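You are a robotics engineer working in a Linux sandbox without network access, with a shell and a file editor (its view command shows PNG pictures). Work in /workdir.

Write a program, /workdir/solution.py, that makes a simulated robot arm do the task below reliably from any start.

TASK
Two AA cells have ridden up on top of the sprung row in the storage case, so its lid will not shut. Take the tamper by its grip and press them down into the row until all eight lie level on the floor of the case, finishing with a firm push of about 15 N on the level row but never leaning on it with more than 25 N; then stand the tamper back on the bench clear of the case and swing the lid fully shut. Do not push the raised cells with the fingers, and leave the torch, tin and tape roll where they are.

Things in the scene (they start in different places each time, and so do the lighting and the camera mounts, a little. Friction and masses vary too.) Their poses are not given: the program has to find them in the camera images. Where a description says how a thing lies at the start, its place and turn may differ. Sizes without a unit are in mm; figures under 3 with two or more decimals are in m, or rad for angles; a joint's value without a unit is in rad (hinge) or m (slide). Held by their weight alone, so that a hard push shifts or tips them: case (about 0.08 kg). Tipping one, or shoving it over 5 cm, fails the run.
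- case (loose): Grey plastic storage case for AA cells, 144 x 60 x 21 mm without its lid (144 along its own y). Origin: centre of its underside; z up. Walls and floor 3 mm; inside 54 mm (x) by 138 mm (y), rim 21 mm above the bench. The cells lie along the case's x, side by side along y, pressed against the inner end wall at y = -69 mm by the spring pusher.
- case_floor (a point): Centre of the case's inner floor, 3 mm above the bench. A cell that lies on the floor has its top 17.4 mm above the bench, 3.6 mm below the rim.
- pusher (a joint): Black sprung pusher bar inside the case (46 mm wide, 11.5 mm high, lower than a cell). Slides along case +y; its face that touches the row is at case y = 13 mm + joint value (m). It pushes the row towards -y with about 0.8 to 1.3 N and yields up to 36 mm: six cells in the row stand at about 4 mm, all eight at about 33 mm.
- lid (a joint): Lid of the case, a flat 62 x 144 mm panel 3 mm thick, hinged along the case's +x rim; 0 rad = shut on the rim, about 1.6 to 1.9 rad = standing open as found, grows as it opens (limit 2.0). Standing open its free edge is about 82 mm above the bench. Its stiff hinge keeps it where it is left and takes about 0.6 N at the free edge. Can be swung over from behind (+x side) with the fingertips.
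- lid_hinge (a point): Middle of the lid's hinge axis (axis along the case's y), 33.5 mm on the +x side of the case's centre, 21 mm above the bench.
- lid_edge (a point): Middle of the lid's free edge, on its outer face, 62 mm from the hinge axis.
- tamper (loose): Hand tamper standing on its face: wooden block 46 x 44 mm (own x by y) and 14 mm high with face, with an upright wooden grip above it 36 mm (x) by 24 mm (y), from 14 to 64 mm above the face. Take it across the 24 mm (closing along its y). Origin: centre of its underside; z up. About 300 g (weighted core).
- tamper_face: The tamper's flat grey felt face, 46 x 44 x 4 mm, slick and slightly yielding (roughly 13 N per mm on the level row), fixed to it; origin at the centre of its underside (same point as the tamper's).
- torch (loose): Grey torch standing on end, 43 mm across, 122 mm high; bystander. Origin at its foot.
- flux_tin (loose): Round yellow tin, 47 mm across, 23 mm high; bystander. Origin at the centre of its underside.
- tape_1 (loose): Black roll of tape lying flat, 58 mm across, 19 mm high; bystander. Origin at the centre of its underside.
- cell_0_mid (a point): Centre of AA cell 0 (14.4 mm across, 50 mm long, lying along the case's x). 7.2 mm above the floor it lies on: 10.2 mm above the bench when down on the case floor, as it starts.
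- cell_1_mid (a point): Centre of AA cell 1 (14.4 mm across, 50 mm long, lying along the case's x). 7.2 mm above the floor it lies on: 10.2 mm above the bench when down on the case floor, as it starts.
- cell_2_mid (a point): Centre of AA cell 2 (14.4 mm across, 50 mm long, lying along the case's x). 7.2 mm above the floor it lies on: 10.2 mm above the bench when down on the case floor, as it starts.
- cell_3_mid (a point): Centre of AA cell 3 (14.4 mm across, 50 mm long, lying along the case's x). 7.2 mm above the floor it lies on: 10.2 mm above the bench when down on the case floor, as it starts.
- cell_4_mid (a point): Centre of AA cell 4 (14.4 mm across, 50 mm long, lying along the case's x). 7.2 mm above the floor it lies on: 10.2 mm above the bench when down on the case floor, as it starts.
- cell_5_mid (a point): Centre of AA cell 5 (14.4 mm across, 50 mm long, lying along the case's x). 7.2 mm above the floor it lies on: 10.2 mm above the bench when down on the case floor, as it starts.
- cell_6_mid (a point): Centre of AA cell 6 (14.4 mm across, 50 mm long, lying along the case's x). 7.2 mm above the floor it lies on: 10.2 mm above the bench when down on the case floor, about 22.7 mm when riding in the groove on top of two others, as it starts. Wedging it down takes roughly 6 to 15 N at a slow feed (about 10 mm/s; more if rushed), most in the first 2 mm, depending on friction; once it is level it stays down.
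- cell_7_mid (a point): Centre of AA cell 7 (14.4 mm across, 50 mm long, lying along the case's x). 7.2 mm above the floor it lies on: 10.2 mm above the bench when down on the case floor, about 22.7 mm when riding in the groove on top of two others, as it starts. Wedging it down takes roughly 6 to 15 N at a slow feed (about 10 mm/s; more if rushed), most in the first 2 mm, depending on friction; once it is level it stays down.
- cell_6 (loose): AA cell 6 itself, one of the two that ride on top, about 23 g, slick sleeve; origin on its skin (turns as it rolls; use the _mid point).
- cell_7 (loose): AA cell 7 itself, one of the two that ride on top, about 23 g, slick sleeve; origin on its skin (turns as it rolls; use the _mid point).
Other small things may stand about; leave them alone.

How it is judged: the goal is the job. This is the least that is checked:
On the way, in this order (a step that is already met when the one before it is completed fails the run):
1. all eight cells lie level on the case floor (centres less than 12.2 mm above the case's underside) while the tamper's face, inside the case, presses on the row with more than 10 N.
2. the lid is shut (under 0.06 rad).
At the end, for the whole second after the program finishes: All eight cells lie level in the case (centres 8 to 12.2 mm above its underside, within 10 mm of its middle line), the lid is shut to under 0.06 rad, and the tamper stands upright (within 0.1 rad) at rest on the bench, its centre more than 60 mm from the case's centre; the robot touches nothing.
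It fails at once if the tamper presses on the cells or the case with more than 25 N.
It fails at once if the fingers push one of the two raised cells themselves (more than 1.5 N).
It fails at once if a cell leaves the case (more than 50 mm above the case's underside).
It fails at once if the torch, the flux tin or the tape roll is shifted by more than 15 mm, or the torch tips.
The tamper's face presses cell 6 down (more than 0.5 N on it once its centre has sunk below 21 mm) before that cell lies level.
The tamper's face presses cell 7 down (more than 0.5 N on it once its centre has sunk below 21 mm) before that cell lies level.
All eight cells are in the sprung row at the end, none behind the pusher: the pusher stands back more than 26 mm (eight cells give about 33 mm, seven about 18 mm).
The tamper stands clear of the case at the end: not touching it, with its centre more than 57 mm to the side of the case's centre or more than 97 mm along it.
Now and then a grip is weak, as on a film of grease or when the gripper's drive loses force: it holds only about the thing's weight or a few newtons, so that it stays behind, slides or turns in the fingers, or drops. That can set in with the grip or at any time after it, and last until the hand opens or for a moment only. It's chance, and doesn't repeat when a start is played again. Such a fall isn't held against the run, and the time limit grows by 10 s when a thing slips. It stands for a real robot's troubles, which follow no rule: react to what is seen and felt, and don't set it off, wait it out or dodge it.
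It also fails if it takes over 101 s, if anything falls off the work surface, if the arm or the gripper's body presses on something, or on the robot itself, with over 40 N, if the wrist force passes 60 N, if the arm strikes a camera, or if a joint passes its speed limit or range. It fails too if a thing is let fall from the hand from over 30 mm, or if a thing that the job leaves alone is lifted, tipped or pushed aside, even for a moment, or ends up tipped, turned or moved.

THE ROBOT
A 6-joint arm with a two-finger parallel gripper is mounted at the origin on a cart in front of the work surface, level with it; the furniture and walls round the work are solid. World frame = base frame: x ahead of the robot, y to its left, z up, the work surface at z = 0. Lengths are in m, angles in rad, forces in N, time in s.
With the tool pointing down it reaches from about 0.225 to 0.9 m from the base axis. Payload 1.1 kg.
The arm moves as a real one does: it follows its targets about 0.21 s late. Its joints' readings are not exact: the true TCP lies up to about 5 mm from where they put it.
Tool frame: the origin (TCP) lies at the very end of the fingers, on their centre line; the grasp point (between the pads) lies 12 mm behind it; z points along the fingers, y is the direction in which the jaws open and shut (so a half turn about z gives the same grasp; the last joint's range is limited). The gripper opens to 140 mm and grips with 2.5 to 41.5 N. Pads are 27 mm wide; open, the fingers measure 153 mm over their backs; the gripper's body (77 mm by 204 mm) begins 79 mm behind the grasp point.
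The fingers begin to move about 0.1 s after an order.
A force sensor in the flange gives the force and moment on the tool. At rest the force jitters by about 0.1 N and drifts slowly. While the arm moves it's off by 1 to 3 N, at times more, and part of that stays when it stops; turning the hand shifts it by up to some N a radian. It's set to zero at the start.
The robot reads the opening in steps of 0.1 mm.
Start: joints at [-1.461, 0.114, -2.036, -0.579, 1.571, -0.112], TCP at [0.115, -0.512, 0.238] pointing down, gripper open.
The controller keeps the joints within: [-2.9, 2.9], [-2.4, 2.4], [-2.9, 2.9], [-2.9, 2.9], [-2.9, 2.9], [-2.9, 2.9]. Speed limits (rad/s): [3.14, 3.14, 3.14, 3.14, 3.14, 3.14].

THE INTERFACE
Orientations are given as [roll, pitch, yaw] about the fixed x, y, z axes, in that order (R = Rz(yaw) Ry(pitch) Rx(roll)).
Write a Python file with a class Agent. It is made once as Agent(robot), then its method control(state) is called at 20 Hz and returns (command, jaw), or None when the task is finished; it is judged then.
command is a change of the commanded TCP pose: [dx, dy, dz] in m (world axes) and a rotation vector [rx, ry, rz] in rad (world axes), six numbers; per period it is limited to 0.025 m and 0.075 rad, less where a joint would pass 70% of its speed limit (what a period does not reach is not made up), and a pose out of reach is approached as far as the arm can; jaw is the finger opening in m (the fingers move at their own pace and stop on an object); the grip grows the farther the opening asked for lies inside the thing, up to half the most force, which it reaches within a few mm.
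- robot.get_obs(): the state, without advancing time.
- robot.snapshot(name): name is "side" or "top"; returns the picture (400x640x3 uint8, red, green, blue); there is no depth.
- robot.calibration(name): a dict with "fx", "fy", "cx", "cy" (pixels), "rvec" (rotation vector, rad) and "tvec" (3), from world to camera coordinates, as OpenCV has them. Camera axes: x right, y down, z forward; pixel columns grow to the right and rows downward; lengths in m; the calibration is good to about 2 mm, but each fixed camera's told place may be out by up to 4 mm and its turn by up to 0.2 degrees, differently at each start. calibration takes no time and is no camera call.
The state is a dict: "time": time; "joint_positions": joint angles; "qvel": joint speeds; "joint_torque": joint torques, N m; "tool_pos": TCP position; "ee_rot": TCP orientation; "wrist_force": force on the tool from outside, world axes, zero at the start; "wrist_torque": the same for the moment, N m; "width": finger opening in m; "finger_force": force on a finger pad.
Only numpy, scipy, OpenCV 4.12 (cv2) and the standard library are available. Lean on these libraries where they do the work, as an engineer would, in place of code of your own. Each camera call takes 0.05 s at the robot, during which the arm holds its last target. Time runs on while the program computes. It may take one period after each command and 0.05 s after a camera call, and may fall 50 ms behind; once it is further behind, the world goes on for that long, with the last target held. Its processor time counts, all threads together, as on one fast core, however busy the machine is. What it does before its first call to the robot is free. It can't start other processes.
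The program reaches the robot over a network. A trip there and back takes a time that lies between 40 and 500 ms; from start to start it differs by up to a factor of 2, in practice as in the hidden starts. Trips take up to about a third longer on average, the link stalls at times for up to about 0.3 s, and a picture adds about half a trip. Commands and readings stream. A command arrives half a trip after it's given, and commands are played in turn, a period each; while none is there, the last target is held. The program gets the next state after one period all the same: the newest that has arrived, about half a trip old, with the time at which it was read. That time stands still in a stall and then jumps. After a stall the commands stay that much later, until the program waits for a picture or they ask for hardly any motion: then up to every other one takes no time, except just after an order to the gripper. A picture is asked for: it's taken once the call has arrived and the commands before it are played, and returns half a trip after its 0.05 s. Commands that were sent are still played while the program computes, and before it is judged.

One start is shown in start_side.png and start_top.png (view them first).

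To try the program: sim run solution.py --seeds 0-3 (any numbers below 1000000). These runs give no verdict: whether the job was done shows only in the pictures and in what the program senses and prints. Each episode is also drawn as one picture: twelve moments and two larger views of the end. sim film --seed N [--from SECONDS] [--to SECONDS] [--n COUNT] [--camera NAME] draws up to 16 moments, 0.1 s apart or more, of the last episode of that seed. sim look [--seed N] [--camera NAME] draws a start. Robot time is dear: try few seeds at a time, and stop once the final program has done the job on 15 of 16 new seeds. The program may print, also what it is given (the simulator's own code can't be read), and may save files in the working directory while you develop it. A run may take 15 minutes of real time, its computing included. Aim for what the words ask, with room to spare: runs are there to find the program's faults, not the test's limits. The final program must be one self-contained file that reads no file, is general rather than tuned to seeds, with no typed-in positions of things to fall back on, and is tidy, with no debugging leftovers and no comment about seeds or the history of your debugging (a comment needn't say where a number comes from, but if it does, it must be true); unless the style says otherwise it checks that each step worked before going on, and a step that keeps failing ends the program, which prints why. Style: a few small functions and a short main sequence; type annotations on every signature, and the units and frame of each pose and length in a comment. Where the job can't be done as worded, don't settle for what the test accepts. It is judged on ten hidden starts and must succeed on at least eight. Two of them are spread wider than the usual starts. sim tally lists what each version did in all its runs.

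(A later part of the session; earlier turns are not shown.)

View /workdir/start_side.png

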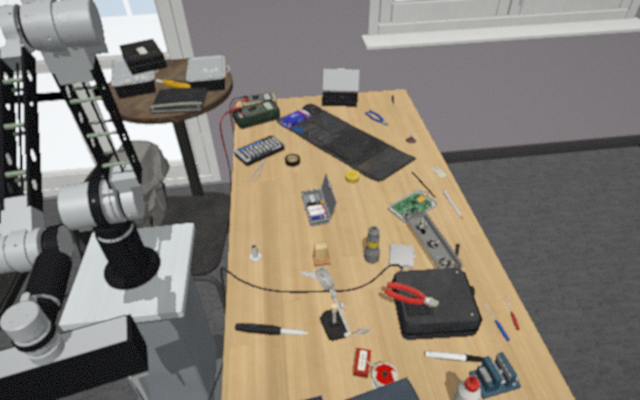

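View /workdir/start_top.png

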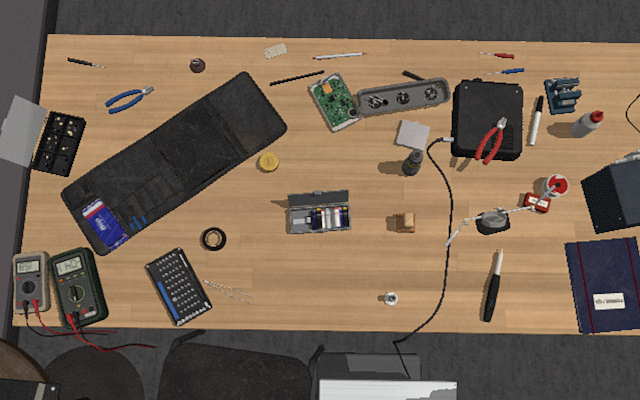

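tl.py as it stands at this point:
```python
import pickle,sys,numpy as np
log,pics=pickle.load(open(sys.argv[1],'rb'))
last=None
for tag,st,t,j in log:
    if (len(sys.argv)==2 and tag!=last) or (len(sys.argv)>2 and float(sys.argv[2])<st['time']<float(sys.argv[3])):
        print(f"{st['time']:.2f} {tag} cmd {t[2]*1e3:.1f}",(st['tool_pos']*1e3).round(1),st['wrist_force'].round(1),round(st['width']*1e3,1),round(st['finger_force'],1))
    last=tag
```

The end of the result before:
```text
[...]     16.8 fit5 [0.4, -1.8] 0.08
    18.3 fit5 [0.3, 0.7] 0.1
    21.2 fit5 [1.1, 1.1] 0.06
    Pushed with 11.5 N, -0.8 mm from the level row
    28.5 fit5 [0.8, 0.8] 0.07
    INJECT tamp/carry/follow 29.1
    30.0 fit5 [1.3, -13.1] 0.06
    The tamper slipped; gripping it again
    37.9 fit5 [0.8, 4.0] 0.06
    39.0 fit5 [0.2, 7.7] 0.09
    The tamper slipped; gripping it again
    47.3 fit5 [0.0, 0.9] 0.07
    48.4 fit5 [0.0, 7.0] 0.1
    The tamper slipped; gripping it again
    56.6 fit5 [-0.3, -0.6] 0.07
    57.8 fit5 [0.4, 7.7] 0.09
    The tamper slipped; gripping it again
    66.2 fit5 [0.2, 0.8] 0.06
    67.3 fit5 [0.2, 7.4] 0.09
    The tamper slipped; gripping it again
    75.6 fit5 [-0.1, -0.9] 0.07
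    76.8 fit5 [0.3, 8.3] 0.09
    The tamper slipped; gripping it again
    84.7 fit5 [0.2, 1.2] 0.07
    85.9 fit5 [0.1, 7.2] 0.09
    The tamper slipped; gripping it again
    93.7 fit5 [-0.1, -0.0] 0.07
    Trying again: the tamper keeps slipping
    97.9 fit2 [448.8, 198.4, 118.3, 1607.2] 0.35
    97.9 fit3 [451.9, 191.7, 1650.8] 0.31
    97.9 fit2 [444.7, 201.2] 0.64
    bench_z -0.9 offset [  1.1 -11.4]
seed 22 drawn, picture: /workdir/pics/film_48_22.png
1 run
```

```bash
cd /workdir; python tl.py data/run_567.pkl | awk '$1>18 && $1<82' | cut -c1-140; python tl.py data/run_449.pkl | awk '$1>28 && $1<49'| cut -c1-140; python - <<'E'
import pickle,numpy as np,cv2
rows=[]
for f,ts in (('data/run_567.pkl',(0,30,37,59,63,70,79,89,102)),('data/run_449.pkl',(28,29.5,37,38.5,47,48,97))):
  log,pics=pickle.load(open(f,'rb'));out=[]
  for t0 in ts:
    t,n,rgb,M,mod,p=next(q for q in pics if q[0]>=t0)
    q=mod@M[:,:3].T+M[:,3];q=q[...,:2]/q[...,2:];c=q[0].reshape(-1,2).mean(0).round().astype(int);N=40 if n==2 else 20;k=320//(2*N)
    im=cv2.resize(rgb[c[1]-N:c[1]+N,c[0]-N:c[0]+N,::-1],None,fx=k,fy=k,interpolation=cv2.INTER_CUBIC)
    cv2.putText(im,f'{t:.0f}',(2,22),0,.7,(255,255,255));out.append(im)
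  while len(out)%5: out.append(out[0]*0)
  rows+=[np.hstack(out[i:i+5]) for i in range(0,len(out),5)]
cv2.imwrite('z.png',np.vstack(rows))
E
```

View /workdir/z.png

```text
19.20 level_cells/tamp/carry/settle/wait cmd 48.8 [509.7 128.3  49.8] [ 0.7 -0.5  0.2] 24.2 21.0
19.79 level_cells/tamp/carry/recover/touch/feed cmd 48.5 [529.9 129.4  49.4] [-0.7 -0.9  1.7] 24.3 21.0
23.69 level_cells/tamp/carry/recover/touch/relax cmd 32.4 [531.4 129.5  33.4] [-2.7 -0.7  8.8] 24.3 21.0
23.74 level_cells/tamp/carry/recover/let_go cmd 34.1 [531.5 129.5  33.3] [-3.1 -0.9 10.2] 24.3 21.0
23.79 level_cells/tamp/carry/recover/let_go/wait cmd 34.1 [531.7 129.5  33.3] [-2.9 -0.8 11.1] 24.3 21.0
24.18 level_cells/tamp/carry/recover/let_go/set_jaw/wait cmd 34.1 [530.8 129.3  33.6] [ 1.1 -0.2  1.2] 24.3 21.0
24.89 level_cells/tamp/carry/recover/grip/set_jaw/wait cmd 34.1 [530.4 129.2  34.7] [ 0.4 -0.5 -0.5] 38.0 0.2
25.53 level_cells/tamp/carry/recover/grip/touch/feed cmd 33.8 [530.5 129.3  34.8] [-0.2 -0.8  0.3] 28.1 0.3
26.39 level_cells/tamp/carry/recover/grip/touch/relax cmd 32.4 [531.5 129.4  33.4] [-1.1 -1.2  7.2] 27.9 3.6
26.44 level_cells/tamp/carry/recover/grip/set_jaw/wait cmd 32.4 [531.8 129.4  33.4] [-1.7 -1.5  8.5] 27.9 4.2
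27.08 level_cells/park/hoist/move/follow cmd 33.2 [531.6 129.5  33.5] [ 1.5 -0.1  4.5] 23.9 23.1
27.73 level_cells/park/hoist/move/settle/wait cmd 48.8 [529.6 129.1  33.6] [ 1.6 -0.7 -0.8] 23.9 22.7
28.22 level_cells/park/carry/follow cmd 48.8 [529.9 129.2  48.6] [ 1.3 -0.8 -2.8] 23.9 22.7
29.81 level_cells/park/carry/settle/wait cmd 48.8 [491.3 126.4  49.5] [ 0.9 -0.9 -1.9] 23.9 22.7
30.22 level_cells/park/move/follow cmd 48.5 [482.2 125.7  49.5] [ 0.9 -0.5 -2.5] 23.9 22.7
31.29 level_cells/park/move/settle/wait cmd 17.8 [481.5 125.7  31.1] [ 0.5 -0.9 -2.4] 23.9 22.7
31.73 look_again/touch/feed cmd 17.5 [481.6 125.7  19.1] [ 0.4 -1.3 -1.9] 23.9 22.7
33.39 look_again/touch/relax cmd 11.7 [482.4 125.8  12.7] [-0.5 -0.3  7.3] 23.9 23.2
33.45 look_again/let_go cmd 13.4 [482.6 125.9  12.7] [-1.1 -0.4  9.1] 23.9 23.4
33.50 look_again/let_go/wait cmd 13.4 [482.8 125.9  12.7] [-1.  -0.6 10.5] 23.9 23.5
33.87 look_again/let_go/set_jaw/wait cmd 13.4 [481.7 125.7  12.8] [ 0.6 -0.6 -1.7] 23.9 22.7
34.60 look_again/follow cmd 15.4 [481.6 125.7  14.3] [ 0.5 -0.8  0.1] 38.0 0.0
35.20 look_again/move/follow cmd 130.4 [480.9 125.6  54.2] [ 0.5 -0.6 -0.2] 38.0 0.0
36.24 look_again/move/settle/wait cmd 200.0 [496.9 336.7 179.8] [ 1.3 -1.6  0.4] 56.0 0.0
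36.95 level_cells/take_tamper/follow cmd 200.0 [500.2 427.9 200.7] [ 0.5 -0.4  0.1] 56.0 0.0
38.99 level_cells/take_tamper/move/follow cmd 198.3 [490.5 212.6 201.5] [-1.   1.6 -0.5] 56.0 0.0
39.62 level_cells/take_tamper/move/settle/wait cmd 80.0 [485.3 126.4 161.5] [ 0.9 -1.4  1.5] 56.0 0.0
40.39 level_cells/take_tamper/follow cmd 79.7 [484.1 125.1  81.7] [ 0.4 -1.   0.5] 56.0 0.0
41.26 level_cells/take_tamper/settle/wait cmd 40.0 [483.6 124.9  55.9] [ 0.8 -0.8  0.6] 56.0 0.0
41.76 level_cells/take_tamper/set_jaw/wait cmd 40.0 [483.8 124.9  41.3] [ 0.4 -1.   0.4] 56.0 0.0
42.51 level_cells/take_tamper/grip/let_go cmd 41.7 [483.7 124.8  40.8] [ 0.6 -0.4  0.8] 24.0 5.6
42.52 level_cells/take_tamper/grip/let_go/wait cmd 41.7 [483.7 124.8  40.8] [ 0.4 -0.5  1. ] 24.0 5.6
42.90 level_cells/take_tamper/grip/let_go/set_jaw/wait cmd 41.7 [483.4 124.7  41. ] [ 1.  -0.6 -0.4] 24.0 5.5
43.64 level_cells/take_tamper/grip/set_jaw/wait cmd 41.7 [483.5 124.8  42.3] [ 0.2 -0.5 -0.1] 38.0 0.0
44.31 level_cells/bring_tamper/follow cmd 42.1 [483.7 124.9  42.4] [ 0.6 -0.7  0.2] 23.9 17.2
44.60 level_cells/bring_tamper/move/follow cmd 48.0 [483.6 124.9  42.4] [ 1.1 -0.5 -0.8] 23.9 17.1
44.90 level_cells/bring_tamper/move/settle/wait cmd 48.0 [483.6 124.9  47.1] [ 0.5 -1.  -1.7] 23.9 17.1
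45.44 level_cells/bring_tamper/touch/feed cmd 47.7 [492.9 134.   49.3] [ 0.  -1.4  1.2] 23.9 17.1
54.42 level_cells/bring_tamper/touch/relax cmd 11.7 [493.1 134.3  12.7] [-0.2 -1.1  8.2] 23.9 17.6
54.51 level_cells/bring_tamper/set_jaw/wait cmd 11.7 [493.4 134.4  12.7] [-0.9 -1.1 10.4] 23.9 17.6
55.20 level_cells/bring_tamper/move/follow cmd 12.3 [493.7 134.2  12.7] [ 1.8 -0.7  6. ] 27.9 2.8
55.49 level_cells/bring_tamper/move/settle/wait cmd 21.0 [493.6 134.2  12.7] [ 1.7 -0.7  5.4] 27.9 2.5
56.01 level_cells/bring_tamper/grip/set_jaw/wait cmd 21.0 [492.  134.1  21.1] [ 0.7 -0.9 -0.8] 27.9 0.0
56.26 level_cells/bring_tamper/grip/touch/feed cmd 20.7 [492.1 134.1  21.4] [ 0.7 -0.7 -0.6] 27.9 0.0
58.71 level_cells/bring_tamper/grip/touch/relax cmd 11.7 [493.2 134.3  12.7] [-0.6 -1.   6.2] 28.1 2.8
58.76 level_cells/bring_tamper/grip/set_jaw/wait cmd 11.7 [493.3 134.3  12.7] [-0.7 -0.8  7.6] 28.1 3.5
59.40 level_cells/tamp/hoist/move/follow cmd 12.1 [493.4 134.5  12.7] [ 1.6 -0.7  5.6] 23.9 23.1
60.43 level_cells/tamp/hoist/move/settle/wait cmd 48.7 [491.1 134.   30.2] [ 1.1 -1.2 -2.8] 23.9 22.7
60.96 level_cells/tamp/carry/follow cmd 48.7 [492.3 134.1  48.8] [ 0.5 -0.7 -2.7] 23.9 22.7
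63.31 level_cells/tamp/carry/settle/wait cmd 48.7 [556.9 132.6  49.4] [-0.2 -0.7 -2.1] 23.9 22.7
63.87 level_cells/tamp/push/feed cmd 48.5 [569.2 132.3  49.4] [ 0.3 -0.9 -2.4] 23.9 22.7
67.66 level_cells/tamp/push/relax cmd 42.8 [572.5 132.7  43.8] [-4.2 -0.  16.2] 23.9 23.8
67.70 level_cells/tamp/grip/set_jaw/wait cmd 42.8 [572.5 132.7  43.7] [-4.4  0.2 16.4] 23.9 23.8
68.31 level_cells/tamp/grip/touch/feed cmd 42.5 [571.8 132.6  44.9] [ 0.7 -0.3  8.4] 28.1 4.8
69.50 level_cells/tamp/grip/touch/relax cmd 43.5 [572.2 132.7  44.5] [-1.7 -0.1 12.5] 27.9 6.6
69.56 level_cells/tamp/grip/set_jaw/wait cmd 43.5 [572.3 132.7  44.4] [-1.5  0.1 12.7] 27.9 6.7
70.16 level_cells/tamp/hoist/move/follow cmd 43.8 [571.  132.7  44.6] [-1.3  0.6  6.1] 24.0 20.8
70.46 level_cells/tamp/hoist/move/settle/wait cmd 48.7 [570.9 132.7  44.7] [-0.7  0.3  5.3] 24.0 20.8
70.91 level_cells/tamp/carry/follow cmd 48.7 [568.5 132.1  48. ] [ 1.2 -0.5 -2.4] 23.9 20.6
71.50 level_cells/tamp/carry/settle/wait cmd 48.7 [569.5 132.2  49.4] [ 0.2 -0.6 -2.5] 23.9 20.6
71.88 level_cells/tamp/push/feed cmd 48.5 [566.1 132.9  49.5] [ 0.9 -0.5 -2.3] 23.9 20.6
76.70 level_cells/tamp/push/wait cmd 32.2 [566.  134.1  34. ] [-1.  -0.9  6.6] 23.9 20.6
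76.84 level_cells/tamp/push/relax cmd 32.9 [566.  134.1  33.9] [-0.9 -0.7  6.8] 23.9 20.7
76.90 level_cells/tamp/grip/set_jaw/wait cmd 32.9 [566.  134.1  33.9] [-1.  -0.5  6.7] 23.9 20.7
77.49 level_cells/tamp/grip/touch/feed cmd 32.6 [565.8 133.8  33.5] [ 1.7 -0.7  4.2] 27.9 1.8
78.24 level_cells/tamp/grip/touch/relax cmd 32.3 [566.2 133.9  33.3] [-1.7 -0.4 11.6] 28.1 5.4
78.29 level_cells/tamp/grip/set_jaw/wait cmd 32.3 [566.3 133.9  33.2] [-2.  -0.5 12.5] 28.1 5.9
78.92 level_cells/tamp/hoist/move/follow cmd 33.1 [566.3 133.9  33.4] [ 2.  -0.4  5.8] 24.0 20.7
79.29 level_cells/tamp/hoist/move/settle/wait cmd 48.7 [565.8 133.8  33.6] [ 1.4 -0.7  2.4] 24.0 20.6
79.84 level_cells/tamp/carry/follow cmd 48.7 [564.9 133.6  48.6] [ 0.5 -1.3 -2.3] 23.9 20.6
80.44 level_cells/tamp/carry/settle/wait cmd 48.7 [565.5 133.7  49.5] [ 0.6 -0.9 -2.9] 23.9 20.6
80.88 level_cells/tamp/push/feed cmd 48.5 [573.3 131.   49.6] [ 0.8 -1.1 -2.6] 23.9 20.6
28.01 level_cells/tamp/hoist/move/settle/wait cmd 49.1 [447.1 205.3  31.9] [-0.6 -0.3 -4.2] 23.9 21.0
28.52 level_cells/tamp/carry/follow cmd 49.1 [448.  205.5  49.2] [-0.1 -0.2 -2.9] 23.9 21.0
29.45 level_cells/tamp/carry/settle/wait cmd 49.1 [449.9 196.1  50.1] [-0.3 -0.1 -0.2] 24.2 21.0
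29.97 level_cells/tamp/carry/recover/touch/feed cmd 48.8 [451.7 178.3  49.9] [-0.5  0.8  0.3] 24.3 21.0
34.68 level_cells/tamp/carry/recover/touch/relax cmd 28.6 [452.1 177.9  29.6] [-1.1 -0.2  6.6] 24.3 21.0
34.76 level_cells/tamp/carry/recover/let_go cmd 30.3 [452.4 177.9  29.6] [-1.4 -0.1  8.1] 24.3 21.0
34.81 level_cells/tamp/carry/recover/let_go/wait cmd 30.3 [452.5 178.   29.6] [-1.2 -0.3  8.8] 24.3 21.0
35.21 level_cells/tamp/carry/recover/let_go/set_jaw/wait cmd 30.3 [451.3 177.7  29.9] [ 0.2 -0.1  0.2] 24.3 21.0
35.86 level_cells/tamp/carry/recover/grip/set_jaw/wait cmd 30.3 [451.5 177.7  31. ] [-0.2 -0.1 -0. ] 38.0 0.0
36.51 level_cells/tamp/carry/recover/grip/touch/feed cmd 30.1 [451.5 177.7  31. ] [ 0.   0.1 -0.4] 27.9 0.0
37.26 level_cells/tamp/carry/recover/grip/touch/relax cmd 28.6 [452.2 177.9  29.6] [-1.5  0.1  6.7] 27.9 3.0
37.30 level_cells/tamp/carry/recover/grip/set_jaw/wait cmd 28.6 [452.4 177.9  29.6] [-1.6 -0.   7.1] 27.9 3.4
37.86 level_cells/tamp/hoist/move/follow cmd 29.3 [452.7 178.   29.7] [0.4 0.7 4.7] 23.9 23.3
38.54 level_cells/tamp/hoist/move/settle/wait cmd 49.1 [448.8 177.   32.7] [-0.5 -0.4 -3.4] 23.9 22.4
39.04 level_cells/tamp/hoist/recover/touch/feed cmd 48.8 [451.2 177.6  49.1] [-0.2  0.2 -3.1] 23.9 22.5
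43.92 level_cells/tamp/hoist/recover/touch/relax cmd 28.7 [452.4 178.1  29.7] [-0.9 -0.   4.8] 23.9 23.2
43.98 level_cells/tamp/hoist/recover/let_go cmd 30.4 [452.6 178.1  29.6] [-1.1  0.   6.8] 23.9 23.4
44.02 level_cells/tamp/hoist/recover/let_go/wait cmd 30.4 [452.7 178.2  29.6] [-1.3 -0.   7.6] 23.9 23.5
44.42 level_cells/tamp/hoist/recover/let_go/set_jaw/wait cmd 30.4 [451.2 177.7  30. ] [-0.4 -0.1 -2.1] 23.9 22.5
45.04 level_cells/tamp/hoist/recover/grip/set_jaw/wait cmd 30.4 [451.7 177.8  31.3] [-0.9 -0.1  0.5] 38.0 0.0
45.83 level_cells/tamp/hoist/recover/grip/touch/feed cmd 30.1 [451.7 177.8  31.3] [-0.7 -0.1  0.5] 27.9 0.0
46.67 level_cells/tamp/hoist/recover/grip/touch/relax cmd 28.6 [452.5 178.1  29.6] [-1.5 -0.5  8.7] 27.9 4.2
46.72 level_cells/tamp/hoist/recover/grip/set_jaw/wait cmd 28.6 [452.7 178.1  29.5] [-2.  -0.4  9.3] 27.9 4.6
47.27 level_cells/tamp/hoist/move/follow cmd 29.2 [452.9 178.1  29.7] [ 0.2 -0.3  5.3] 23.9 24.2
47.92 level_cells/tamp/hoist/move/settle/wait cmd 49.1 [448.8 177.1  31.4] [-0.7  0.2 -3.4] 23.9 23.3
48.39 level_cells/tamp/hoist/recover/touch/feed cmd 48.8 [451.2 177.6  49. ] [-0.6 -0.  -3. ] 23.9 23.3
```

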